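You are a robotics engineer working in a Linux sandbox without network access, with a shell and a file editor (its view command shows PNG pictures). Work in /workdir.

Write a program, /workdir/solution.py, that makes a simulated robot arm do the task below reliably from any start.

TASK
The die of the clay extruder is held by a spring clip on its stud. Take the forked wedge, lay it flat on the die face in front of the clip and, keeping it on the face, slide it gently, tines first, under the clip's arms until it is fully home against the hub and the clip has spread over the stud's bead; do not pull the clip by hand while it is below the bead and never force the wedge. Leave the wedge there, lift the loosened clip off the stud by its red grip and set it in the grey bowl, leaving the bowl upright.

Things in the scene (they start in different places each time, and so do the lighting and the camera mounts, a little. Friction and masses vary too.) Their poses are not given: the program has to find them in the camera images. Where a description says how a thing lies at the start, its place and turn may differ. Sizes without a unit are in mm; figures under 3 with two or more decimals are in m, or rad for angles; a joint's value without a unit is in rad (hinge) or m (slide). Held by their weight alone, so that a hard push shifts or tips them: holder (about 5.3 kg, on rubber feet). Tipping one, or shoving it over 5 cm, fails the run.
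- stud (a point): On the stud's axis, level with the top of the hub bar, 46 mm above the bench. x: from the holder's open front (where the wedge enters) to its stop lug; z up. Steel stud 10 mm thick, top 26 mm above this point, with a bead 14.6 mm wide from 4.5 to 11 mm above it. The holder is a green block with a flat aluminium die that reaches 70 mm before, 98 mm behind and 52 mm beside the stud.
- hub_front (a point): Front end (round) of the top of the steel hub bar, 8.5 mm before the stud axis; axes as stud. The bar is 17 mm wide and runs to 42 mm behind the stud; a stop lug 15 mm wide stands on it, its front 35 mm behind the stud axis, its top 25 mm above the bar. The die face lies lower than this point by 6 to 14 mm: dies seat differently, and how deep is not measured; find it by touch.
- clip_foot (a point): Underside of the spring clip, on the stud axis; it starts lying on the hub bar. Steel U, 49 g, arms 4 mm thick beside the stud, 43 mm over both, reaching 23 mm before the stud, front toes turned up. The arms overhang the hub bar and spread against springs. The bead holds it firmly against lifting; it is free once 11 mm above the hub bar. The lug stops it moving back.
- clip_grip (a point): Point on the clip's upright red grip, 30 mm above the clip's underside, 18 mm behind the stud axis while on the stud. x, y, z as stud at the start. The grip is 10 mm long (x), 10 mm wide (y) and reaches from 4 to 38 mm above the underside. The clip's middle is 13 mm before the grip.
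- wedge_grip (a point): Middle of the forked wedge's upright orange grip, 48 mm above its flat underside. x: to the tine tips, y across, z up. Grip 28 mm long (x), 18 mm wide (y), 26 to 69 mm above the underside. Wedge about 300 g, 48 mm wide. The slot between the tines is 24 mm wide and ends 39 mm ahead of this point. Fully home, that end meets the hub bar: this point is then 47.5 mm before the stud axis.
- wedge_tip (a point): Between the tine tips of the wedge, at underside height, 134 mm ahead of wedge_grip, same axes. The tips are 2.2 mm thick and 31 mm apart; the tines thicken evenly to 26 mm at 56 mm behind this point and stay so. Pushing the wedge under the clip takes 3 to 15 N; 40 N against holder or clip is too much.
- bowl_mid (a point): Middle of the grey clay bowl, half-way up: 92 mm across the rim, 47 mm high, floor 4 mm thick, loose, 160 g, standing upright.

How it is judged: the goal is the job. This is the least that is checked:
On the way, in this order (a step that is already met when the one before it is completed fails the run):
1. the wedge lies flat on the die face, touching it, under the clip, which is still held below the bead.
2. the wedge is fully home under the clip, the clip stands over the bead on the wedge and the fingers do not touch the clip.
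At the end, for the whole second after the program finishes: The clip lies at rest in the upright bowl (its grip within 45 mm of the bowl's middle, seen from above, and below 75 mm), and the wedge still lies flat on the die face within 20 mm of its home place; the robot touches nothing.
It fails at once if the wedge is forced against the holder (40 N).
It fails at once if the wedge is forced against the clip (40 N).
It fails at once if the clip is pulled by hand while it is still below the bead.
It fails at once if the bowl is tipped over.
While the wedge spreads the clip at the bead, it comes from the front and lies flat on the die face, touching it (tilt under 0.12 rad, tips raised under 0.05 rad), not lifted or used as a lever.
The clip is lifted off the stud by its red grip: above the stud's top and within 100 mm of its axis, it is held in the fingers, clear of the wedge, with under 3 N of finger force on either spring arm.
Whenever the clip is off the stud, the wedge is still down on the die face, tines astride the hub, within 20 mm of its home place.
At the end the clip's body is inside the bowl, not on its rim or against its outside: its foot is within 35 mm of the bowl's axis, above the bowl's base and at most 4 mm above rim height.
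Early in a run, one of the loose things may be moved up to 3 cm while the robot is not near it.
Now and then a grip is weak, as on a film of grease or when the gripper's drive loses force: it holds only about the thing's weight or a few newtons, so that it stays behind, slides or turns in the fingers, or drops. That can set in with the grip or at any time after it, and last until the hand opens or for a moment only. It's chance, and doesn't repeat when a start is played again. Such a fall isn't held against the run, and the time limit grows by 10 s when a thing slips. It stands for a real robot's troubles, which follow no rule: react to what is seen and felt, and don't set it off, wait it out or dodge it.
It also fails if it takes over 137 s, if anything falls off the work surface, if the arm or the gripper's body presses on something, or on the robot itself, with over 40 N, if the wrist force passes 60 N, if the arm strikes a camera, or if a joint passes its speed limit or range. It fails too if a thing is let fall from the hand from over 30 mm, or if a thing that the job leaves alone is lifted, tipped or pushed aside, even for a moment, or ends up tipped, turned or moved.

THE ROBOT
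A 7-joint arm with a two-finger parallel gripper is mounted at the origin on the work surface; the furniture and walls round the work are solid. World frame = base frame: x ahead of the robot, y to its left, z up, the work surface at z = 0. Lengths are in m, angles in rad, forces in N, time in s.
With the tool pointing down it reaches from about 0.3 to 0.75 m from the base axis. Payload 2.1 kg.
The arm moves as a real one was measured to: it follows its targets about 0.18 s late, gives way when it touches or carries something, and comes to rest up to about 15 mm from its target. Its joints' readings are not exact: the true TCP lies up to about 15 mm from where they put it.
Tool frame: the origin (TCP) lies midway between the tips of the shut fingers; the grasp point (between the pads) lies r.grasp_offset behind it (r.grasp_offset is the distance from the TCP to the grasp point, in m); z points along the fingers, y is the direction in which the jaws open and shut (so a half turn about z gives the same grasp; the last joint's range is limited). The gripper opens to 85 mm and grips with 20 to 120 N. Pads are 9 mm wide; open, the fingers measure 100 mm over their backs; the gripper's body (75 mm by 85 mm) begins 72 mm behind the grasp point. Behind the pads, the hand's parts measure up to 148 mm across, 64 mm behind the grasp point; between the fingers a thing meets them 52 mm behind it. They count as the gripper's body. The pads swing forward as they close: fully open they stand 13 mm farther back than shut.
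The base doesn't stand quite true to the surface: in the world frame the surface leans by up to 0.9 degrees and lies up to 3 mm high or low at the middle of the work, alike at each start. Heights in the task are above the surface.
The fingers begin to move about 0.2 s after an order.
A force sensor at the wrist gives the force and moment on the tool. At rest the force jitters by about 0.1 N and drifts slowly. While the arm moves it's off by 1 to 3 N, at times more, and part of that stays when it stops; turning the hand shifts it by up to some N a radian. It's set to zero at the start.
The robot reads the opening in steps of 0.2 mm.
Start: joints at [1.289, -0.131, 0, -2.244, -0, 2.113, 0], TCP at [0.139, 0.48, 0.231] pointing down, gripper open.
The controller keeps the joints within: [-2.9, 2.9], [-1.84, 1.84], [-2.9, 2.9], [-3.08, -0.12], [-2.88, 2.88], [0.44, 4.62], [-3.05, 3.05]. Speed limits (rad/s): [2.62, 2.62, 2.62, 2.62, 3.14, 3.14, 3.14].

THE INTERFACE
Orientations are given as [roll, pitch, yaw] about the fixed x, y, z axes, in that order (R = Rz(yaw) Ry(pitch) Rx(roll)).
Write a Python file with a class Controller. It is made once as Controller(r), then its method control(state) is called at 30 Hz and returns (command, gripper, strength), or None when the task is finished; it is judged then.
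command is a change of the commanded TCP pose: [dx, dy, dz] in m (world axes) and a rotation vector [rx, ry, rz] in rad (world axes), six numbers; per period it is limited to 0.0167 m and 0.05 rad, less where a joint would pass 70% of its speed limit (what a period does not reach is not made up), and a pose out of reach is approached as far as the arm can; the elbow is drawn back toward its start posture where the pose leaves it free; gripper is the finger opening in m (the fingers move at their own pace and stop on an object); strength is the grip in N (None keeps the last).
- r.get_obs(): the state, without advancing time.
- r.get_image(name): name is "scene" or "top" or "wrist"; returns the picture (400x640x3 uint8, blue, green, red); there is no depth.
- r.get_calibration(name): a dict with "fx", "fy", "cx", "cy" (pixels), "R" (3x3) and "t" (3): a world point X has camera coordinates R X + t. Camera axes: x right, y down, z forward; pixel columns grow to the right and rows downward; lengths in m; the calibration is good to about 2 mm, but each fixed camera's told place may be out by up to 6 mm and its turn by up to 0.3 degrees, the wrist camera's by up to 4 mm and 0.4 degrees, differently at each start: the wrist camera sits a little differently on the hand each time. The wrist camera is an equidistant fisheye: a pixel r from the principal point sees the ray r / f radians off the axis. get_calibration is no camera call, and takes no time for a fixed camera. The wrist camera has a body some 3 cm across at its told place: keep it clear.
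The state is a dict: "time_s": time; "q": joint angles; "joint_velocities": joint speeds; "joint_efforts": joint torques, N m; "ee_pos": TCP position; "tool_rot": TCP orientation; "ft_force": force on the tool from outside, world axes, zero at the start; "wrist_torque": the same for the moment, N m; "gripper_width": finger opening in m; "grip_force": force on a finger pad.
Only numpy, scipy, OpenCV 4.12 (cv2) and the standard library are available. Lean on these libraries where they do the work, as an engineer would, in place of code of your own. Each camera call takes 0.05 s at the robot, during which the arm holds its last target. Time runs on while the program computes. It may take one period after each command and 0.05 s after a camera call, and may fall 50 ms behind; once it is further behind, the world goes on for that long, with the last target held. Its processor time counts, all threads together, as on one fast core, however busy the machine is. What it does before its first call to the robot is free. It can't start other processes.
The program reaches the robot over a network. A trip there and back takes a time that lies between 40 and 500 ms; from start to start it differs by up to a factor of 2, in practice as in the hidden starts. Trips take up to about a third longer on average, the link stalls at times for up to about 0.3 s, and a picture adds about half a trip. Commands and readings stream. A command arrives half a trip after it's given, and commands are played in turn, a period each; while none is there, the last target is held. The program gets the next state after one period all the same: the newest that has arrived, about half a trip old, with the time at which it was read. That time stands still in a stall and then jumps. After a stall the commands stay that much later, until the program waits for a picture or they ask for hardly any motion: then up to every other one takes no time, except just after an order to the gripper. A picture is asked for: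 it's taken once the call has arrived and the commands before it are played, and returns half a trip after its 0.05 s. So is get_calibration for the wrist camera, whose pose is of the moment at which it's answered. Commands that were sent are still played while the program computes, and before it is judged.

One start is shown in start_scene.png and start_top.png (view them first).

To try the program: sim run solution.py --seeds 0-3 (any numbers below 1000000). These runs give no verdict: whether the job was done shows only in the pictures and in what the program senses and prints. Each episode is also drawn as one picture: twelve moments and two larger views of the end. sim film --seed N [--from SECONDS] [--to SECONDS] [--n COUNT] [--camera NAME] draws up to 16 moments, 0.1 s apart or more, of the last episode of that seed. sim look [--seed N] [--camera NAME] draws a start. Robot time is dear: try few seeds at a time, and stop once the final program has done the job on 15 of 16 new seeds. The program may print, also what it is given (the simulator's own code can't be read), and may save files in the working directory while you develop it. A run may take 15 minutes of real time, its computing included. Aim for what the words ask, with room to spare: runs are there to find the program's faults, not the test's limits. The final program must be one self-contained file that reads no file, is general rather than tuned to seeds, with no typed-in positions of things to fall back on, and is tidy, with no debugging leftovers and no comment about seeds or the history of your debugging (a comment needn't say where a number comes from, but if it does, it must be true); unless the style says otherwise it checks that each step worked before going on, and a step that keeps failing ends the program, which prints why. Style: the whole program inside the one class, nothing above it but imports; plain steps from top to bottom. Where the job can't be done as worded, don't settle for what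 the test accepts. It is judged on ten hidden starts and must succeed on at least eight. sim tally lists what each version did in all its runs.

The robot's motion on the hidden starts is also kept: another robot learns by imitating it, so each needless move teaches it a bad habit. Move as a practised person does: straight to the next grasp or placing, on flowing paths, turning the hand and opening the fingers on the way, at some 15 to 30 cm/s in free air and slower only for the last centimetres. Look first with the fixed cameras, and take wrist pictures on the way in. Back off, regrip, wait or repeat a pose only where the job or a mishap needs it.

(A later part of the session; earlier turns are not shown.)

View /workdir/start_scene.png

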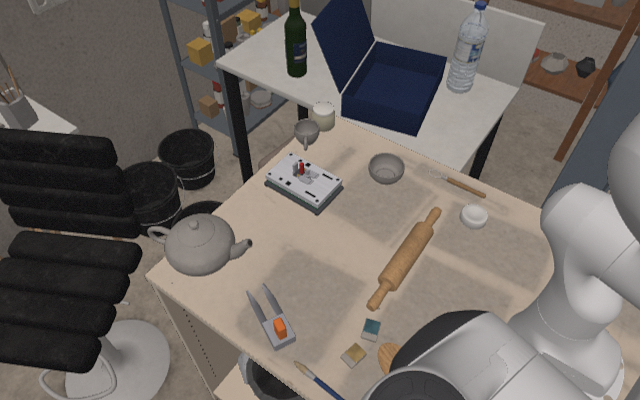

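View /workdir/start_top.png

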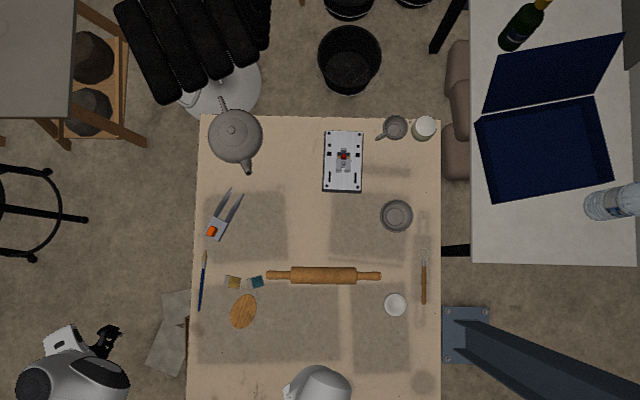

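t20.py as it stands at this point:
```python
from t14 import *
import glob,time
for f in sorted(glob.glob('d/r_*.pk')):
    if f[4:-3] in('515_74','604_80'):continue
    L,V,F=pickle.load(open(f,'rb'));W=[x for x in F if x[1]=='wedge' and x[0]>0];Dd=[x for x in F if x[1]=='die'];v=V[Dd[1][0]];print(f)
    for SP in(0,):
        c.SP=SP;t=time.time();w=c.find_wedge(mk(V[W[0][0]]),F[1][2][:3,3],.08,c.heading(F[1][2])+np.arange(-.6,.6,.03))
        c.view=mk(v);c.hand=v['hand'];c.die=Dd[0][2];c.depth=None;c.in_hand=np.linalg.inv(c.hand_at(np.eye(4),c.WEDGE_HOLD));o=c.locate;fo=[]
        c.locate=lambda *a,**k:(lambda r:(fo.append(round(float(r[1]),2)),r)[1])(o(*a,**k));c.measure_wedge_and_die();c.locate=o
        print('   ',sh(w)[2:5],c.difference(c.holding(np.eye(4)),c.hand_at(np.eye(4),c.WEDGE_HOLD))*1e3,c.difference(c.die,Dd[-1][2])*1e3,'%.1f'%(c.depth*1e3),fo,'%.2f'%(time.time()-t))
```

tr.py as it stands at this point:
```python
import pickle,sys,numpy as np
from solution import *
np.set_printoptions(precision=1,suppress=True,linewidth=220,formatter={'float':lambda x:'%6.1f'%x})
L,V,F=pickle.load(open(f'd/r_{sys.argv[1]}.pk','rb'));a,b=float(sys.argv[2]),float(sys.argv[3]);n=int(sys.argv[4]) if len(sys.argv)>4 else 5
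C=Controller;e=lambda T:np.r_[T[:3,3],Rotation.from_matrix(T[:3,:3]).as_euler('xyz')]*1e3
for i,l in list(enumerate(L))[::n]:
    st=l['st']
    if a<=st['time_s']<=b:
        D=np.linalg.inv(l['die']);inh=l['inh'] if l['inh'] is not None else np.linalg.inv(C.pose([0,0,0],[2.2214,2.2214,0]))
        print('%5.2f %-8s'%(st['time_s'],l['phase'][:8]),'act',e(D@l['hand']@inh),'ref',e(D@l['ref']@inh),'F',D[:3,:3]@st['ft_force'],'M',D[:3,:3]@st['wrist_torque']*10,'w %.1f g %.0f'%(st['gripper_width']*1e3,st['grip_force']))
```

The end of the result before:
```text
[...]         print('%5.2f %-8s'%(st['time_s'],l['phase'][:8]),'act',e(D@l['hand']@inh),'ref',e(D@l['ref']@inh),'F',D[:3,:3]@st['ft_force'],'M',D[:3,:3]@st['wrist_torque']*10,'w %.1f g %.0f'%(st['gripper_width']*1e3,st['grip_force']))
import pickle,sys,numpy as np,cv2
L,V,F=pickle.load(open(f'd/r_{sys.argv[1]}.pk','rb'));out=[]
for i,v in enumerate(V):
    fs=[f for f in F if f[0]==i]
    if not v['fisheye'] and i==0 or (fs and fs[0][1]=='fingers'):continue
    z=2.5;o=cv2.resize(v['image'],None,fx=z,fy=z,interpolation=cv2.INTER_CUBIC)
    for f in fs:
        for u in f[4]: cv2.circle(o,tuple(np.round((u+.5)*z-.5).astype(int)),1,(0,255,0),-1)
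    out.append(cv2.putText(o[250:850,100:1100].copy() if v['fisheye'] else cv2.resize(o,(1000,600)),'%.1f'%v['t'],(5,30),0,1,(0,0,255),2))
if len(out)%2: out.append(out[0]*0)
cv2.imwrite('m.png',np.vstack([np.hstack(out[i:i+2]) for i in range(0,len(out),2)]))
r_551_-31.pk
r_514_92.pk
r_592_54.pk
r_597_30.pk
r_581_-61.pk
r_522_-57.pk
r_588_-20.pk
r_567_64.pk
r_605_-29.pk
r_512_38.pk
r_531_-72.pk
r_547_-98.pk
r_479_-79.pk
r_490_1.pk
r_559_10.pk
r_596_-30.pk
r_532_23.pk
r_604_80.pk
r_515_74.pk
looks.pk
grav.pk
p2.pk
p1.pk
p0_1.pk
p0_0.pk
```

```bash
cd /workdir && sed -n 278,595p solution.py
```

```bash
cd /workdir && python3 t20.py; python3 tr.py 551_-31 25 32 4; cat outf_112.txt | head -90
```

```text
        return self.mishap(what)

    def put_wedge_back(self):
        rest = self.holding(self.wedge_rest)
        yield from self.move((self.raised(rest, 0.075), self.FAST), (self.raised(rest, 0.03), self.NEAR), laden=True)
        yield from self.wait(0.5)
        yield from self.move((self.raised(rest, -0.015), 0.03), until=self.feeler(below=rest[2, 3] + 0.03), laden=True)
        yield from self.relax()

    def look_for_lost(self, opening, find, what):
        """Open the hand, move over the place where a thing was last held, and look for it from there or from higher up."""
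        self.load = np.zeros(6)
        yield from self.brake()
        if not self.hand_is_empty():
            yield from self.release(max(0.015 + self.state["gripper_width"], 0.028))
        for height in (0.135, 0.24):
            above = self.hand_at(self.level(self.last_seen, self.bench + height, self.heading(self.die)), (0, 0, 0))
            yield from self.move((self.raised(self.reference, max(0, above[2, 3] - self.reference[2, 3])), self.NEAR), (above, self.FAST))
            self.opening = opening
            yield from self.look()
            thing = find(self.last_seen, 2 * height)
            if thing is not None:
                return thing
        raise RuntimeError(f"the {what} was lost and is not to be seen lying in a way that it can be taken")

    def return_to_wedge(self):
        self.wedge = yield from self.look_for_lost(0.055, self.find_fallen_wedge, "wedge")
        above = self.hand_at(self.wedge, self.WEDGE_HOLD) @ self.pose([0, 0, -0.07])
        if np.linalg.norm(self.difference(above, self.hand) * [1, 1, 0, 0.2, 0.2, 0.05]) > 0.04:
            yield from self.move((above, self.FAST))
            yield from self.look()
            self.wedge, _ = self.locate(self.view, self.wedge_model, [self.wedge], [0.01] * 3 + [0.05] * 3, reach=12)

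    def return_to_clip(self):
        self.clip = yield from self.look_for_lost(0.028, self.find_clip, "clip")
        on_stud = self.apply(np.linalg.inv(self.die), self.clip[:3, 3])
        if np.linalg.norm(on_stud[:2]) < 0.01 and on_stud[2] < self.depth + 0.006:
            raise RuntimeError("the clip is back below the bead, and must not be pulled")
        if not self.clip_is_in_bowl() and np.linalg.norm((self.clip_hold() - self.hand)[:2, 3]) > 0.02:
            yield from self.move((self.raised(self.clip_hold(), max(0.05, self.bench + 0.125 - self.clip_hold()[2, 3])), self.FAST))
            yield from self.look()
            self.clip, _ = self.locate(self.view, self.clip_model, [self.clip], [0.004] * 3 + [0.05] * 3, reach=9)

    # ------------------------------------------------------------------ holding things

    def hand_at(self, thing, point):
        """The hand pointing down at a point of a thing, with its jaws along the thing's x axis."""
        return thing @ self.pose(point, [np.pi / np.sqrt(2), np.pi / np.sqrt(2), 0])

    def holding(self, thing):
        """Where the hand is when the thing that it holds has this pose."""
        return thing @ np.linalg.inv(self.in_hand)

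    def hand_is_empty(self):
        return self.state["gripper_width"] < 0.003

    def grasp(self, hold, height, width):
        """Come down on a grip from a height along its axis, close, and tell whether it is firmly held."""
        yield from self.move((hold @ self.pose([0, 0, -height]), self.NEAR), (hold, self.SLOW))
        if np.linalg.norm(self.apply(np.linalg.inv(hold), self.hand[:3, 3])[:2]) > 0.003:
            yield from self.settle(hold)
        self.opening = 0
        firm = lambda: self.state["grip_force"] > 0.5 * self.STRENGTH
        yield from self.wait(1.8, until=lambda: firm() or self.hand_is_empty())
        return firm() and abs(self.state["gripper_width"] - width) < 0.003 or self.slip("the fingers got no firm hold")

    def release(self, opening):
        self.opening, self.gripping = opening, False
        yield from self.wait(0.33)

    def feeler(self, below):
        """A test for whether the held thing has come down on something, once the hand is below a height."""
        hanging = self.force[2]
        return lambda: self.force[2] > hanging + 2.5 and self.hand[2, 3] < below

    def progress(self):
        """The place of the held wedge along the die."""
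        return self.apply(np.linalg.inv(self.die) @ self.hand, self.in_hand[:3, 3])[0]

    def tines_under_clip(self):
        wedge = np.linalg.inv(self.die) @ self.hand @ self.in_hand
        tips = self.apply(wedge, [self.TIP, 0, 0])
        return tips[0] > -0.02 and abs(tips[1]) < 0.012 and abs(tips[2]) < 0.015 and abs(self.heading(wedge)) < 0.25

    def sliding_pose(self, place):
        """The wedge on the die at a place along it. It lies flat, unless its heel has to clear something behind."""
        overlap = -(place + self.HEEL) - self.room
        rise = np.interp(overlap, [-0.005, 0.008, 0.02], [0.032, 0.046, 0.051]) - (self.HUB_HEIGHT - self.depth)
        pitch = max(0.005, rise / (self.TIP - self.HEEL - max(0, overlap - 0.02)))
        return self.die @ self.pose([place + self.TIP, 0, 0], [0, pitch, 0]) @ self.pose([-self.TIP, 0, 0])

    def wrench(self, force, point):
        return np.r_[force, np.cross(point - self.reference[:3, 3], force)]

    def wedge_weight(self, wedge):
        return self.wrench([0, 0, -self.WEDGE_WEIGHT], self.apply(wedge, [0.03, 0, 0.015]))

    def leaning(self, place):
        """The load on the hand while it presses the wedge on the die: under the tips only, if the heel is raised."""
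        wedge = self.sliding_pose(place)
        raised = np.interp((wedge[:3, 2] @ self.die[:3, 0]), [0.01, 0.03], [0, 1])
        rear = max(self.DIE_FRONT - place, self.HEEL)
        support = self.apply(wedge, [self.TIP - (1 - raised) * (self.TIP - rear) / 2, 0, 0])
        return self.wedge_weight(wedge) + self.wrench(self.PRESS * self.die[:3, 2], support)

    def clip_hold(self):
        """The hand on the clip's red grip: along the grip if the clip stands, across it if the clip has fallen over."""
        if self.clip[2, 2] > 0.7:
            hold = self.hand_at(self.clip, self.CLIP_HOLD)
        else:
            point, grip = self.apply(self.clip, [self.CLIP_HOLD[0], 0, 0.03]), self.clip[:3, 2]
            hold = self.hand_at(self.level(point, point[2] - 0.004, np.arctan2(grip[0], -grip[1])), (0, 0, 0))
        last_joint = np.angle(np.exp(1j * (np.arctan2(hold[1, 3], hold[0, 3]) - self.heading(hold))))
        return hold if -2.85 < last_joint < 0.3 else hold @ self.pose(rotvec=[0, 0, np.pi])

    def clip_over_bowl(self, height):
        """The hand with the clip's middle over the bowl's, and the clip's lowest point at a height above the bench."""
        hand = self.hand_at(self.level((0, 0), 0, self.turn), (0, 0, 0))
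        clip = hand @ self.in_hand
        lowest = self.apply(clip, self.clip_model[0])[:, 2].min() - 0.004
        return self.pose(self.bowl[:3, 3] + np.r_[-self.apply(clip, self.CLIP_MIDDLE)[:2], height - lowest]) @ hand

    # ------------------------------------------------------------------ moving the arm

    def read(self, state):
        self.state, self.force = state, state["ft_force"]
        self.hand = self.pose(state["ee_pos"], Rotation.from_euler("xyz", state["tool_rot"]).as_rotvec())
        frame, origins, axes = np.eye(4), [], []
        for (a, d, twist), angle in zip(self.LINKS, state["q"]):
            frame = frame @ self.pose([a, 0, 0], [twist * np.pi / 2, 0, 0]) @ self.pose([0, 0, d], [0, 0, angle])
            origins.append(frame[:3, 3])
            axes.append(frame[:3, 2])
        self.flange_jacobian, self.jacobian = (
            np.c_[np.cross(axes, self.apply(frame, [0, 0, length]) - origins), axes].T for length in (self.FLANGE, self.TOOL))
        self.give = self.jacobian @ np.linalg.inv(self.at_joints(self.FLANGE_STIFFNESS, self.JOINT_STIFFNESS))

    def at_joints(self, at_flange, at_joints):
        return self.flange_jacobian.T @ np.diag(at_flange) @ self.flange_jacobian + np.diag(at_joints)

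    def command(self, reference, extra=0, speed=None):
        """One period's order: the reference pose, plus what the arm's spring needs against friction, lag and load."""
        if speed is None:
            speed = self.difference(reference, self.reference) / self.PERIOD
        inverse = np.linalg.pinv(self.jacobian)
        rates = inverse @ speed - (np.eye(7) - inverse @ self.jacobian)[2] * self.ELBOW_RETURN * self.state["q"][2]
        torques = (self.JOINT_FRICTION * np.tanh(rates / 0.006) - self.JOINT_BIAS - self.jacobian.T @ self.load
                   + self.at_joints(self.FLANGE_DAMPING, self.JOINT_DAMPING) @ rates
                   + self.at_joints(self.FLANGE_MASS, self.JOINT_INERTIA) @ inverse @ (speed - self.speed) / self.PERIOD)
        self.reference, self.speed = reference, speed
        self.offset = self.offset + 0.5 * (self.give @ torques + self.trim + extra - self.offset)
        step = self.difference(self.shifted(reference, self.offset), self.commanded)
        step /= max(1, np.linalg.norm(step[:3]) / 0.014, np.linalg.norm(step[3:]) / 0.045)
        self.commanded = self.shifted(self.commanded, step)
        return step, self.opening, self.STRENGTH

    def restart_at(self, reference):
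        """Take a new reference pose without a jump in the orders."""
        self.reference, self.speed = reference, np.zeros(6)
        self.offset = self.difference(self.commanded, reference)

    def add_trim(self, wanted, ignore=()):
        """Slowly take out what is left of the arm's error, except along some directions."""
        error = self.difference(wanted, self.hand)
        for direction in ignore:
            error[:3] -= direction * (direction @ error[:3])
        limit = np.repeat([0.006, 0.03], 3)
        self.trim = np.clip(self.trim + 1.1 * self.PERIOD * error, -limit, limit)

    def move(self, *legs, until=lambda: False, laden=False):
        """Flow through (pose, speed) legs with rounded corners. Returns False if `until` ended the move early."""
        start = self.reference
        corners = np.array([np.zeros(6)] + [self.difference(pose, start) for pose, _ in legs])
        lengths = np.linalg.norm(np.diff(corners, axis=0) * np.repeat([1, 0.25], 3), axis=1)
        times = np.r_[0, np.cumsum(lengths / [speed for _, speed in legs] + 1e-6)]
        window = np.hanning(17)[1:-1]
        ticks = np.arange(1 - len(window), times[-1] / self.PERIOD + len(window)) * self.PERIOD
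        path = np.transpose([np.convolve(np.interp(ticks, times, c), window / window.sum(), "valid") for c in corners.T])
        for change in path[1:]:
            if until():
                return False
            if laden:
                self.load = self.wedge_weight(self.reference @ self.in_hand)
            yield self.command(self.shifted(start, change))
        return True

    def brake(self):
        for speed in np.linspace(self.speed, 0 * self.speed, 8)[1:]:
            yield self.command(self.shifted(self.reference, speed * self.PERIOD))

    def wait(self, seconds, until=lambda: False):
        for _ in range(round(seconds / self.PERIOD)):
            if until():
                return
            yield self.command(self.reference)

    def settle(self, goal):
        """Wait for the readings to arrive at the goal, and make up for it if they stop short."""
        for _ in range(3):
            error = lambda: np.linalg.norm(self.difference(goal, self.hand) * [1, 1, 0.6, 0.06, 0.06, 0.06])
            yield from self.wait(0.7, until=lambda: error() < 0.0025)
            if error() < 0.003:
                return
            self.trim = self.trim + 0.5 * self.difference(goal, self.hand)
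            self.restart_at(self.hand)
            yield from self.move((goal, self.SLOW))

    def relax(self):
        """Take the load off the arm's spring, so that the hand stays put when the fingers open."""
        self.restart_at(self.hand)
        offset, self.load, self.trim = self.offset, np.zeros(6), np.zeros(6)
        for share in np.linspace(1, 0, 7):
            yield self.command(self.reference, extra=share * offset)

    # ------------------------------------------------------------------ taking pictures

    @staticmethod
    def camera_pose(calibration):
        return np.linalg.inv(np.r_[np.c_[calibration["R"], calibration["t"]], [[0, 0, 0, 1]]])

    def look_from_top(self):
        lens = self.robot.get_calibration("top")
        return self.make_view(self.robot.get_image("top"), lens, self.camera_pose(lens), False)

    def look(self):
        """A wrist picture with the hand at rest. The first one also corrects the camera's mount by the fingertips."""
        yield from self.wait(0.1)
        image = self.robot.get_image("wrist")
        self.read(self.robot.get_obs())
        self.restart_at(self.hand)
        half = 500 * self.state["gripper_width"] + 0.45       # in mm; the gap looks a little wider than it reads
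        tips = self.pose([0, 0, np.sqrt(57 ** 2 - (half - 6) ** 2) / 1000 - 0.0567])     # the pads swing back as they open
        if not self.mount_checked:
            lines = [[(-4.5, s * (half + 6), 0), (-4.5, s * half, 0), (4.5, s * half, 0), (4.5, s * half, -30)] for s in (1, -1)]
            view = self.make_view(image, self.wrist_lens, self.mount, True)
            seen, found = self.locate(view, self.model(lines, spacing=1), [tips], [0.003] * 3 + [1e-5] * 3)
            if found > 0.7:
                self.mount, self.mount_checked = tips @ np.linalg.inv(seen) @ self.mount, True
        parts = [self.box((-5, 5), (s * half, s * (half + 9)), (-45, 0)) for s in (1, -1)]
        parts += [self.box((-7, 7), (s * (half + 4), s * (half + 18)), (-50, -28)) for s in (1, -1)]
        parts.append(np.r_[self.box((-12, 12), (-half - 32, half + 32), [-50]), self.box((-16, 16), (-half - 60, half + 60), (-85, -120))])
        view = self.make_view(image, self.wrist_lens, self.hand @ self.mount, True)
        self.view = self.hidden_by(view, self.model([], parts), self.hand @ tips)

    def hidden_by(self, view, model, pose):
        """The same view, with what lies behind a thing left out."""
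        return {**view, "blockers": view["blockers"] + self.placed(pose, model[2])}

    @staticmethod
    def make_view(image, lens, camera, fisheye):
        smooth = cv2.GaussianBlur(np.sqrt(image.astype(np.float32) + 4), (0, 0), 0.7)
        return {"hsv": cv2.cvtColor(image, cv2.COLOR_BGR2HSV), "smooth": smooth, "camera": camera, "fisheye": fisheye,
                "focal": np.array([lens["fx"], lens["fy"]]), "centre": np.array([lens["cx"], lens["cy"]]), "blockers": []}

    # ------------------------------------------------------------------ finding the things

    def find_die(self, view, near, within, headings, guesses=()):
        guesses = [self.level(point, self.HUB_HEIGHT - 0.01, heading) @ self.pose([-self.CLIP_HOLD[0], 0, 0])
                   for point in self.blobs(view, "red", 0.07, near, within)[:3] for heading in headings] + list(guesses)
        die, found = self.locate(view, self.die_model, guesses, [0.01] * 3 + [0.03, 0.03, 0.05])
        return die if found > 0.5 else None

    def find_wedge(self, view, near, within, headings):
        guesses = [self.level(point, 0, heading) for point in self.blobs(view, "orange", 0.055, near, within)[:2] for heading in headings]
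        wedge, found = self.locate(view, self.wedge_model, guesses, [0.01] * 3 + [0.012, 0.012, 0.05])
        return wedge if found > 0.45 else None

    def find_bowl(self, view, near, within, bench=0):
        """The bowl is a ring of its rim's size that is darker than the even bench around it."""
        step, margin = 0.002, 28
        axis = np.arange(-within - margin * step, within + margin * step, step)
        grid = np.stack(np.meshgrid(near[0] + axis, near[1] + axis, [bench + 0.047], indexing="ij"), -1)[:, :, 0]
        red = self.sample(view["smooth"], self.project(view, grid))[..., 2]
        red[~self.in_sight(view, grid.reshape(-1, 3)).reshape(red.shape)] = np.nan
        size, score = len(axis) - 2 * margin, 0
        for angle in np.linspace(0, 2 * np.pi, 40, endpoint=False):
            corners = margin + np.round(np.outer([0.041, 0.050, 0.056], [np.cos(angle), np.sin(angle)]) / step).astype(int)
            inside, outside, beyond = (red[i:i + size, j:j + size] for i, j in corners)
            score = score + np.nan_to_num(np.clip(outside - inside, -1, 1) - 0.7 * np.clip(abs(outside - beyond), 0, 1))
        i, j = np.unravel_index(score.argmax(), score.shape)
        guess = self.level(grid[i + margin, j + margin], bench, 0)
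        bowl, found = self.locate(view, self.bowl_model, [guess], [0.005, 0.005, 0.004, 1e-4, 1e-4, 1e-4])
        return bowl if found > 0.4 else None

    def find_resting(self, model, colour, grip, near, within, tilts, supports, good):
        """A thing with a coloured grip, at any heading, in one of some tilts (the likeliest first), on one of some heights."""
        best, best_found = None, good - 0.2
        for tilt in tilts:
            tilted = self.pose(rotvec=[*tilt, 0])
            rise = self.apply(tilted, grip)[2] - self.apply(tilted, model[0])[:, 2].min()
            for support in supports:
                guesses = [self.level(point, support + rise, heading) @ tilted @ self.pose(-np.array(grip))
                           for point in self.blobs(self.view, colour, support + rise, near, within)[:1]
                           for heading in np.arange(-np.pi, np.pi, 0.12)]
                thing, found = self.locate(self.view, model, guesses, [0.006] * 3 + [0.08] * 3, reach=6)
                if found > best_found:
                    best, best_found = thing, found
            if best_found > good:
                break
        return best

    def supports_at(self, colour, near, within):
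        """The heights on which a thing with a coloured grip may rest: the bench, or what is under its grip."""
        heights = [self.bench]
        for point in self.blobs(self.view, colour, self.bench + 0.06, near, within)[:1]:
            if np.all(abs(self.apply(np.linalg.inv(self.die), point)[:2] - [0.014, 0]) < [0.12, 0.075]):
                heights += [self.die[2, 3], self.die[2, 3] + self.THICK]
            if np.linalg.norm(point[:2] - self.bowl[:2, 3]) < 0.05:
                heights = [self.bench + 0.025] + heights
        return heights

    def find_fallen_wedge(self, near, within):
        tilts = [(0, 0), (0, -0.15), (0, -0.3), (0, 0.15), (0, -0.45), (0, 0.3), (0.3, 0), (-0.3, 0), (0.3, -0.3), (-0.3, -0.3)]
        supports = self.supports_at("orange", near, within)[:2]
        return self.find_resting(self.wedge_model, "orange", (0, 0, 0.055), near, within, tilts, supports, 0.72)

    def find_clip(self, near, within):
        tilts = [(0, 0), (0, 0.4), (0, -0.4), (0.4, 0), (-0.4, 0), (1.95, 0), (-1.95, 0), (0, 1.85)]
        return self.find_resting(self.clip_model, "red", (0.018, 0, 0.026), near, within, tilts, self.supports_at("red", near, within), 0.75)
```

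```text
d/r_479_-79.pk
    [  7.9  10.2 -11.1] [ 0.1  3.6  4.9 -2.2 -8.1 -3.9] [ 2.2 -0.7  4.9 -1.5 -6.   0.6] 11.4 [0.76, 0.97, 0.8] 0.18
d/r_490_1.pk
    [  4.1 -12.3   3.8] [-0.1 -1.3 -0.9  8.2 -6.3 -5.5] [ 1.1  1.3  4.7 -4.4 -3.1  1.2] 12.8 [0.78, 0.97, 0.84] 0.18
d/r_512_38.pk
    [  2.8 -14.1   4.8] [ 0.2 -1.6 -0.9  8.2 -9.7 -7. ] [ 1.4  1.4  3.8  4.6 -4.7  0.8] 11.8 [0.78, 0.98, 0.74] 0.19
d/r_514_92.pk
    [ 5.3  6.6 -5.4] [-0.3 -0.3  0.5 -3.  -4.7 -5.8] [ 0.9  0.8  3.1 -1.8 -6.8 -0.1] 9.6 [0.79, 0.95, 0.79] 0.18
d/r_522_-57.pk
    [ 5.2 -4.8 -9.9] [-0.1 -0.1  1.9  5.6 -2.  -5.8] [0.3 0.2 4.4 0.6 1.9 1.3] 9.7 [0.79, 0.96, 0.74] 0.18
d/r_531_-72.pk
    [  3.3   6.  -13.3] [-0.1  1.1  1.7  0.4 -3.9 -6. ] [ 0.5  1.3  3.8 -1.2 -1.7  2.2] 8.1 [0.76, 0.91, 0.79] 0.18
d/r_532_23.pk
    [  2.  -10.4   2. ] [ 0.8 -0.7 -2.2  2.1 -3.2 -6.9] [ 0.8  2.   6.6 -4.  -2.6  1.9] 12.3 [0.78, 0.97, 0.78] 0.18
d/r_547_-98.pk
    [  6.1  14.3 -12.7] [ -0.2   1.8  10.3 -45.4 -10.3   3.2] [ 2.4 -0.6 -2.8 -2.4  2.  -0.1] 13.0 [0.67, 0.82, 0.96, 0.74] 0.29
d/r_551_-31.pk
    [ 7.4 -9.1  9.7] [-0.6  1.3 -0.7 10.2 -2.3 -7.3] [10.   0.7 -3.5 -1.2  7.4  1.7] 6.3 [0.79, 0.55, 0.62] 0.18
d/r_559_10.pk
    [ 2.7  2.1 -7.2] [-0.3 -1.4 -0.2  7.   1.4 -1.8] [ 1.2  1.4  3.5  0.2 -4.6  0.9] 7.8 [0.86, 0.96, 0.79] 0.18
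d/r_567_64.pk
    [  4.7 -15.6   8.7] [ 0.  -0.1 -0.5  8.6 -9.7 -6.7] [3.5 1.  3.8 1.2 0.8 1.8] 8.4 [0.77, 0.9, 0.76] 0.18
d/r_581_-61.pk
    [ 4.3 -5.8  8.9] [ 0.1  3.4 -2.8 14.6 -7.4 -8.8] [ 0.2 -0.3  4.7  0.6  3.5  0.4] 13.3 [0.79, 0.95, 0.72] 0.17
d/r_588_-20.pk
    [ 4.6 -7.   0.3] [-0.2 -0.4  0.2  3.7 -6.9 -5.8] [0.8 1.8 4.6 0.1 0.5 1.8] 8.9 [0.79, 0.96, 0.83] 0.18
d/r_592_54.pk
    [ 8.6 -4.9 -7.9] [-0.5 -1.4  1.9 -6.3  2.7 -6.1] [ 0.5  1.5  6.3 -5.4 -2.6  3.4] 11.7 [0.77, 0.95, 0.79] 0.18
d/r_596_-30.pk
    [ 4.5 -4.6 -8.7] [ 0.1  0.5 -0.5  2.9 -5.9 -3.2] [ 1.5  0.2  2.6 -3.2  5.9  2.1] 6.5 [0.78, 0.97, 0.79] 0.18
d/r_597_30.pk
    [  7.6   6.  -11.4] [-0.9 -4.2  1.6 14.2  2.8 -9.3] [ 3.1  3.4  3.7  8.2 -2.8  4.1] 7.8 [0.85, 0.97, 0.75] 0.18
d/r_605_-29.pk
    [ 3.   3.5 -7.7] [-0.  -0.9 -0.4  1.2 -4.4 -6.3] [ 5.9  4.6  3.1  8.2  9.8 15.6] 11.7 [0.77, 0.86, 0.73] 0.18
25.05 push_wed act [-162.8    1.5    3.1   -1.0   28.5    0.2] ref [-147.6   -0.0    0.7    0.0    5.0    0.0] F [  -1.5    0.1    1.9] M [   1.6   -2.1    0.3] w 25.0 g 80
25.18 push_wed act [-159.4    0.7    3.1   -2.7   27.7   -0.2] ref [-144.2   -0.0    0.7    0.0    5.0    0.0] F [  -1.2   -0.1    1.3] M [   1.4   -2.5    0.2] w 25.0 g 80
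25.33 push_wed act [-153.7   -0.3    3.1   -4.8   27.7   -0.9] ref [-138.5    0.0    0.7    0.0    5.0    0.0] F [  -1.6    0.1    1.4] M [   1.3   -2.5    0.1] w 25.0 g 80
25.48 push_wed act [-148.5   -0.9    3.1   -6.6   27.6   -1.2] ref [-133.3    0.0    0.7    0.0    5.0    0.0] F [  -1.4    0.2    1.4] M [   1.0   -2.6    0.2] w 25.0 g 80
25.59 push_wed act [-144.5   -1.3    3.0   -8.0   27.4   -1.3] ref [-129.3   -0.0    0.7    0.0    5.0    0.0] F [  -1.5    0.4    1.4] M [   1.0   -2.4    0.1] w 25.0 g 80
25.73 push_wed act [-140.8   -1.6    3.1   -9.2   30.3   -1.7] ref [-125.6   -0.0    0.7    0.0    5.0    0.0] F [  -3.6   -0.2    3.3] M [   1.0    4.2   -0.1] w 25.0 g 81
25.88 push_wed act [-139.0   -1.6    3.9   -9.8   36.7   -2.3] ref [-123.8    0.0    0.7    0.0    5.0    0.0] F [  -5.5   -0.3    4.4] M [   0.8    8.8   -0.3] w 25.0 g 81
26.00 push_wed act [-137.7   -1.5    4.5  -10.1   42.0   -2.5] ref [-122.5    0.0    0.7    0.0    5.0    0.0] F [  -6.9   -0.7    5.0] M [   0.8   12.4   -0.4] w 25.0 g 81
26.13 push_wed act [-135.9   -1.5    5.0  -10.2   46.8   -2.6] ref [-120.7    0.0    0.7    0.0    5.0    0.0] F [  -8.1   -0.5    5.7] M [   0.6   15.3   -0.6] w 25.0 g 81
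26.27 push_wed act [-133.6   -1.3    5.4  -10.1   50.4   -2.7] ref [-118.4    0.0    0.7    0.0    5.0    0.0] F [  -9.3   -0.7    6.1] M [   0.3   19.1   -0.8] w 25.0 g 81
26.41 push_wed act [-131.6   -1.1    5.6   -9.9   52.3   -2.9] ref [-116.4   -0.0    0.7    0.0    5.0    0.0] F [ -10.7   -0.7    6.4] M [  -0.0   23.4   -0.9] w 25.0 g 81
26.54 push_wed act [-130.8   -0.9    6.0   -9.9   55.2   -3.2] ref [-115.5    0.0    0.7    0.0    5.0    0.0] F [ -12.4   -1.0    6.9] M [  -0.7   28.2   -1.2] w 25.0 g 81
26.67 push_wed act [-130.1   -0.8    6.4  -10.0   58.6   -3.5] ref [-116.5    0.0    0.7    0.0    5.0    0.0] F [ -14.1   -1.1    7.6] M [  -0.9   32.9   -1.4] w 25.0 g 81
26.78 push_wed act [-127.2   -0.6    7.1   -9.7   57.6   -3.0] ref [-112.0    0.0    0.7    0.0    5.0    0.0] F [  -2.3   -0.0   -0.3] M [  -0.5   -0.8    0.2] w 25.0 g 80
26.94 push_wed act [-108.7   -1.3    4.8   -8.6   38.5   -2.3] ref [ -93.5   -0.0    0.7    0.0    5.0    0.0] F [  -0.7   -0.3   -1.1] M [   0.4   -1.9    0.0] w 25.0 g 80
27.07 push_wed act [ -96.7   -1.6    3.4   -8.9   28.2   -2.1] ref [ -81.5    0.0    0.7    0.0    5.0    0.0] F [  -0.8   -0.0   -0.9] M [   0.4   -0.8   -0.0] w 25.0 g 80
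27.19 push_wed act [ -91.0   -1.2    3.0   -9.6   25.1   -1.6] ref [ -75.8   -0.0    0.7    0.0    5.0    0.0] F [  -1.2   -0.6   -1.5] M [   0.1   -0.0   -0.2] w 25.0 g 80
27.34 push_wed act [ -85.2   -0.8    2.7  -10.2   22.3    0.1] ref [ -70.0   -0.0    0.7    0.0    5.0    0.0] F [  -2.1    0.1   -1.0] M [   0.7    1.0   -0.0] w 25.0 g 80
27.47 push_wed act [ -77.0   -1.1    2.4  -12.4   23.7    1.6] ref [ -61.8    0.0    0.7    0.0    5.0    0.0] F [  -1.5   -0.2    0.3] M [   0.8   -0.7   -0.0] w 25.0 g 80
27.58 push_wed act [ -69.9   -1.2    2.5  -13.6   25.9    1.9] ref [ -54.7    0.0    0.7    0.0    5.0    0.0] F [  -1.3   -0.2    1.0] M [   0.6   -1.2   -0.0] w 25.0 g 80
27.73 push_wed act [ -63.8   -0.9    2.6  -14.2   27.3    2.5] ref [ -53.4   -0.0    0.7    0.0    5.0    0.0] F [  -1.4   -0.2    0.8] M [   0.5   -1.6   -0.0] w 25.0 g 80
27.87 push_wed act [ -58.5   -0.7    2.6  -14.1   27.1    3.0] ref [ -49.7   -0.0    0.7    0.0    5.0    0.0] F [  -1.3    0.0    0.7] M [  -0.1   -1.6   -0.2] w 25.0 g 80
28.01 push_wed act [ -53.3   -0.8    2.5  -13.7   28.1    2.9] ref [ -44.5   -0.0    0.7    0.0    5.0    0.0] F [  -6.8   -0.6    5.9] M [  -0.1   15.2   -0.4] w 25.0 g 81
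28.14 push_wed act [ -53.4   -0.8    3.6  -13.6   37.9    2.1] ref [ -44.6   -0.0    0.7    0.0    5.0    0.0] F [  -5.0   -0.6    2.9] M [  -0.4    8.6   -0.5] w 25.0 g 81
28.27 push_wed act [ -53.3   -0.9    4.1  -13.8   42.1    2.5] ref [ -44.5   -0.0    0.7    0.0    5.0    0.0] F [  -5.5   -0.6    3.2] M [  -0.1   10.0   -0.7] w 25.0 g 81
28.41 relax    act [ -53.2   -1.1    4.6  -14.6   46.6    2.9] ref [ -53.2   -1.0    4.4  -14.3   45.0    2.8] F [  -7.8   -0.4    4.7] M [  -0.0   15.5   -0.7] w 25.0 g 81
28.50 relax    act [ -53.0   -1.2    5.1  -15.3   49.9    3.1] ref [ -53.2   -1.0    4.4  -14.3   45.0    2.8] F [  -8.3   -0.5    4.6] M [   0.1   18.2   -0.8] w 25.0 g 81
28.65 leave_we act [ -52.9   -1.1    5.3  -15.1   51.2    3.0] ref [ -53.2   -1.0    4.4  -14.3   45.0    2.8] F [  -9.2   -0.4    4.6] M [  -0.1   20.3   -0.9] w 25.0 g 81
28.78 leave_we act [ -52.8   -1.2    5.5  -14.9   52.4    3.1] ref [ -53.2   -1.0    4.4  -14.3   45.0    2.8] F [ -10.2   -0.4    5.3] M [   0.1   23.5   -0.8] w 25.0 g 81
28.92 leave_we act [ -52.9   -1.3    5.8  -15.1   54.4    2.9] ref [ -53.2   -1.0    4.5  -14.3   45.0    2.8] F [  -7.1    0.3    2.9] M [   2.3   15.0   -0.5] w 25.0 g 81
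29.05 leave_we act [ -53.4   -1.7    7.2  -16.8   60.6    2.4] ref [ -53.2   -1.0    6.3  -14.4   45.4    2.8] F [   0.3    0.4   -2.1] M [   2.5   -4.2    0.3] w 25.0 g 80
29.21 leave_we act [ -55.5   -3.4    9.3  -20.7   75.4   -0.1] ref [ -53.0   -1.2   14.9  -14.5   46.9    2.8] F [   0.4    0.4   -2.8] M [   0.7   -1.5    0.1] w 27.3 g 20
29.32 leave_we act [ -57.2   -4.5   10.1  -22.6   83.6   -1.6] ref [ -52.7   -1.4   30.4  -14.7   49.7    2.9] F [  -0.1   -0.0    0.2] M [  -0.2   -1.2    0.2] w 39.9 g 0
29.42 leave_we act [ -56.9   -4.6   11.0  -22.6   84.8   -2.0] ref [ -50.4   -1.7   45.3  -14.5   50.5    2.9] F [   0.1    0.0   -0.1] M [   0.1   -1.4   -0.1] w 40.1 g 0
29.42 leave_we act [ -56.9   -4.6   11.0  -22.6   84.8   -2.0] ref [ -41.4   -2.0   51.8  -12.3   42.9    2.7] F [   0.1    0.0   -0.1] M [   0.1   -1.4   -0.1] w 40.1 g 0
29.73 leave_we act [ -54.3   -3.6   25.0  -24.3   96.3   -2.3] ref [ -25.9   -2.4   50.3   -8.4   27.2    2.4] F [   0.3    0.3   -0.4] M [   0.2   -1.7    0.1] w 40.1 g 0
29.84 leave_we act [ -52.4   -3.2   35.4  -23.0   95.1   -2.6] ref [  -8.8   -2.7   46.9   -4.0    9.6    1.9] F [   0.4   -0.2   -0.0] M [   0.2   -1.6    0.0] w 40.1 g 0
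30.00 leave_we act [ -52.3   -3.2   44.3  -22.0   95.4   -3.0] ref [   7.4   -3.0   43.5    0.1   -7.1    1.4] F [  -0.0    0.2   -0.2] M [   0.2   -1.3   -0.0] w 40.1 g 0
30.13 leave_we act [ -51.1   -3.2   52.6  -22.4   99.3   -3.9] ref [  18.1   -3.3   41.4    2.9  -18.1    1.0] F [  -0.2    0.1   -0.1] M [   0.2   -1.0   -0.1] w 40.1 g 0
30.22 leave_we act [ -46.9   -3.2   57.2  -21.4   95.7   -4.9] ref [  21.1   -3.3   40.8    3.7  -21.3    0.9] F [  -0.8   -0.2    0.4] M [   0.1   -0.8   -0.2] w 40.1 g 0
30.41 leave_we act [ -27.3   -4.4   57.9  -17.8   78.0   -5.6] ref [  21.3   -3.3   40.7    3.7  -21.4    0.9] F [  -0.1   -0.2    0.3] M [   0.1   -1.1   -0.1] w 40.1 g 0
31.37 return_t act [  24.5    0.3   50.1   -5.0   38.5    0.1] ref [  24.5    0.3   50.1   -5.0   38.4    0.1] F [  -0.0    0.1   -0.1] M [  -0.2   -0.7    0.0] w 28.0 g 0
31.48 return_t act [  24.5    0.3   50.1   -5.0   38.5    0.1] ref [  24.5    0.3   50.1   -5.0   38.4    0.1] F [   0.1    0.1   -0.0] M [  -0.2   -0.7   -0.0] w 28.0 g 0
31.65 return_t act [  24.5    0.3   50.1   -5.0   38.5    0.1] ref [  24.5    0.3   50.1   -5.0   38.4    0.1] F [   0.2   -0.0   -0.1] M [  -0.1   -0.7    0.0] w 28.0 g 0
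31.78 return_t act [  24.4    0.3   50.1   -5.0   38.9    0.1] ref [  24.5    0.3   50.1   -5.0   38.4    0.1] F [   0.2    0.1   -0.2] M [   0.1   -1.5   -0.0] w 28.0 g 0
31.91 return_t act [  19.6   -1.4   52.8   -9.8   60.4   -1.1] ref [  24.5    0.3   50.1   -5.0   38.4    0.1] F [   0.2   -0.2    0.1] M [  -0.0   -0.7    0.0] w 28.0 g 0
seed 112: ran (51.91 s, 1.42 s of it while the program computed)
  peaks (forces smoothed over 0.04 s; joint_speed as a share of its limit): {'wrist_N': 16.41, 'joint_speed': 0.61}
  printed:
        die [ 551.   -30.9   36.    -0.     0.  -290.7] 0.92
        wedge [ 456.2 -220.3   -0.    -0.     0.   458.9] 0.90
        bowl [423.7  95.7   0.    0.   -0.    0. ] 0.97
    [0.0] reach_over_wedge
        fingers [-1.6 -3.  -3.6 -0.   0.  -0. ] 1.00
        wedge [ 457.3 -237.7    7.4   -9.1    9.7  484.3] 0.80
    [5.0] take_wedge
    [7.4] lay_wedge
        wedge [ 374.1   23.9   79.1  -12.     5.1 -288.3] 0.79
        die [ 563.2  -44.5   41.6  -14.4   -7.6 -289.9] 0.54
        clip [ 563.   -43.2   47.7  -14.6   -7.2 -260.4] 0.61
    [11.5] push_wedge
    Mishap: the grip on the wedge gave way
    [12.4] return_to_wedge
        wedge [ 412.2    0.9   13.2   -1.2 -388.8 -296.3] 0.82
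        wedge [ 412.    10.1   14.6   22.7 -400.6 -305.6] 0.81
    [16.5] take_wedge
       settle 2.18 s [ -0.9   1.2  -3.4  -3.4 -25.8   2.7]
    [21.1] lay_wedge
        wedge [ 381.9    4.    77.7    1.6   32.5 -294.7] 0.78
        die [ 560.4  -41.    48.1  -11.   -14.3 -286.4] 0.96
    [24.4] push_wedge
    [28.6] leave_wedge
        die [ 553.4  -45.3   44.8  -12.1  -17.8 -292.5] 0.95
        wedge [-51.    1.2  -0.   -0.   -0.    1.2] 0.82
    Mishap: the wedge is not seen to be home
    [31.3] return_to_wedge
        wedge [ 505.9  -29.7   46.8   -5.5  -10.  -290.6] 0.73
    [33.4] take_wedge
    [35.8] lay_wedge
        wedge [ 509.3  -28.7   55.2  -10.2   46.2 -299.2] 0.64
        wedge [ 509.2  -28.3   52.8  -21.7   30.9 -300.1] 0.63
        die [ 554.   -44.1   46.4   -8.1   -9.2 -287.9] 1.00
    [37.2] push_wedge
    [39.1] leave_wedge
        die [ 553.5  -45.3   44.7  -12.2  -16.6 -292.1] 0.97
        wedge [-48.4  -2.4  -0.1   0.   -0.1  12.7] 0.81
        clip [  0.1  -0.1  26.3  -0.2   2.6 -49.1] 0.78
    [41.7] take_clip
    [43.8] carry_clip
        bowl [456.5  90.4  -0.4  -0.    0.   -0. ] 0.80
    [46.5] set_clip_down
        bowl [456.1  86.5   0.7  -0.    0.   -0. ] 0.71
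        clip [ 447.9   89.9   28.2  -70.1  134.  -271.7] 0.98
        clip [ 447.8   91.9   21.   -70.3  123.  -270.5] 0.96
    Done: the clip is in the bowl.
    PUSH beadF 14.6 pitch -8..60 |y| 2.4 tipz -1.7..1.8 end -46.6 bowlF 7.4 turn 0.00
    inhand [ -0.5  -2.1   8.8 -12.3  35.9  -4.2]
    log 551_-31 room 0.21200000000000016 depth 0.006126692648793314 t 49.65
seed 112 drawn, picture: /workdir/pics/film_24_112.png
1 run
```

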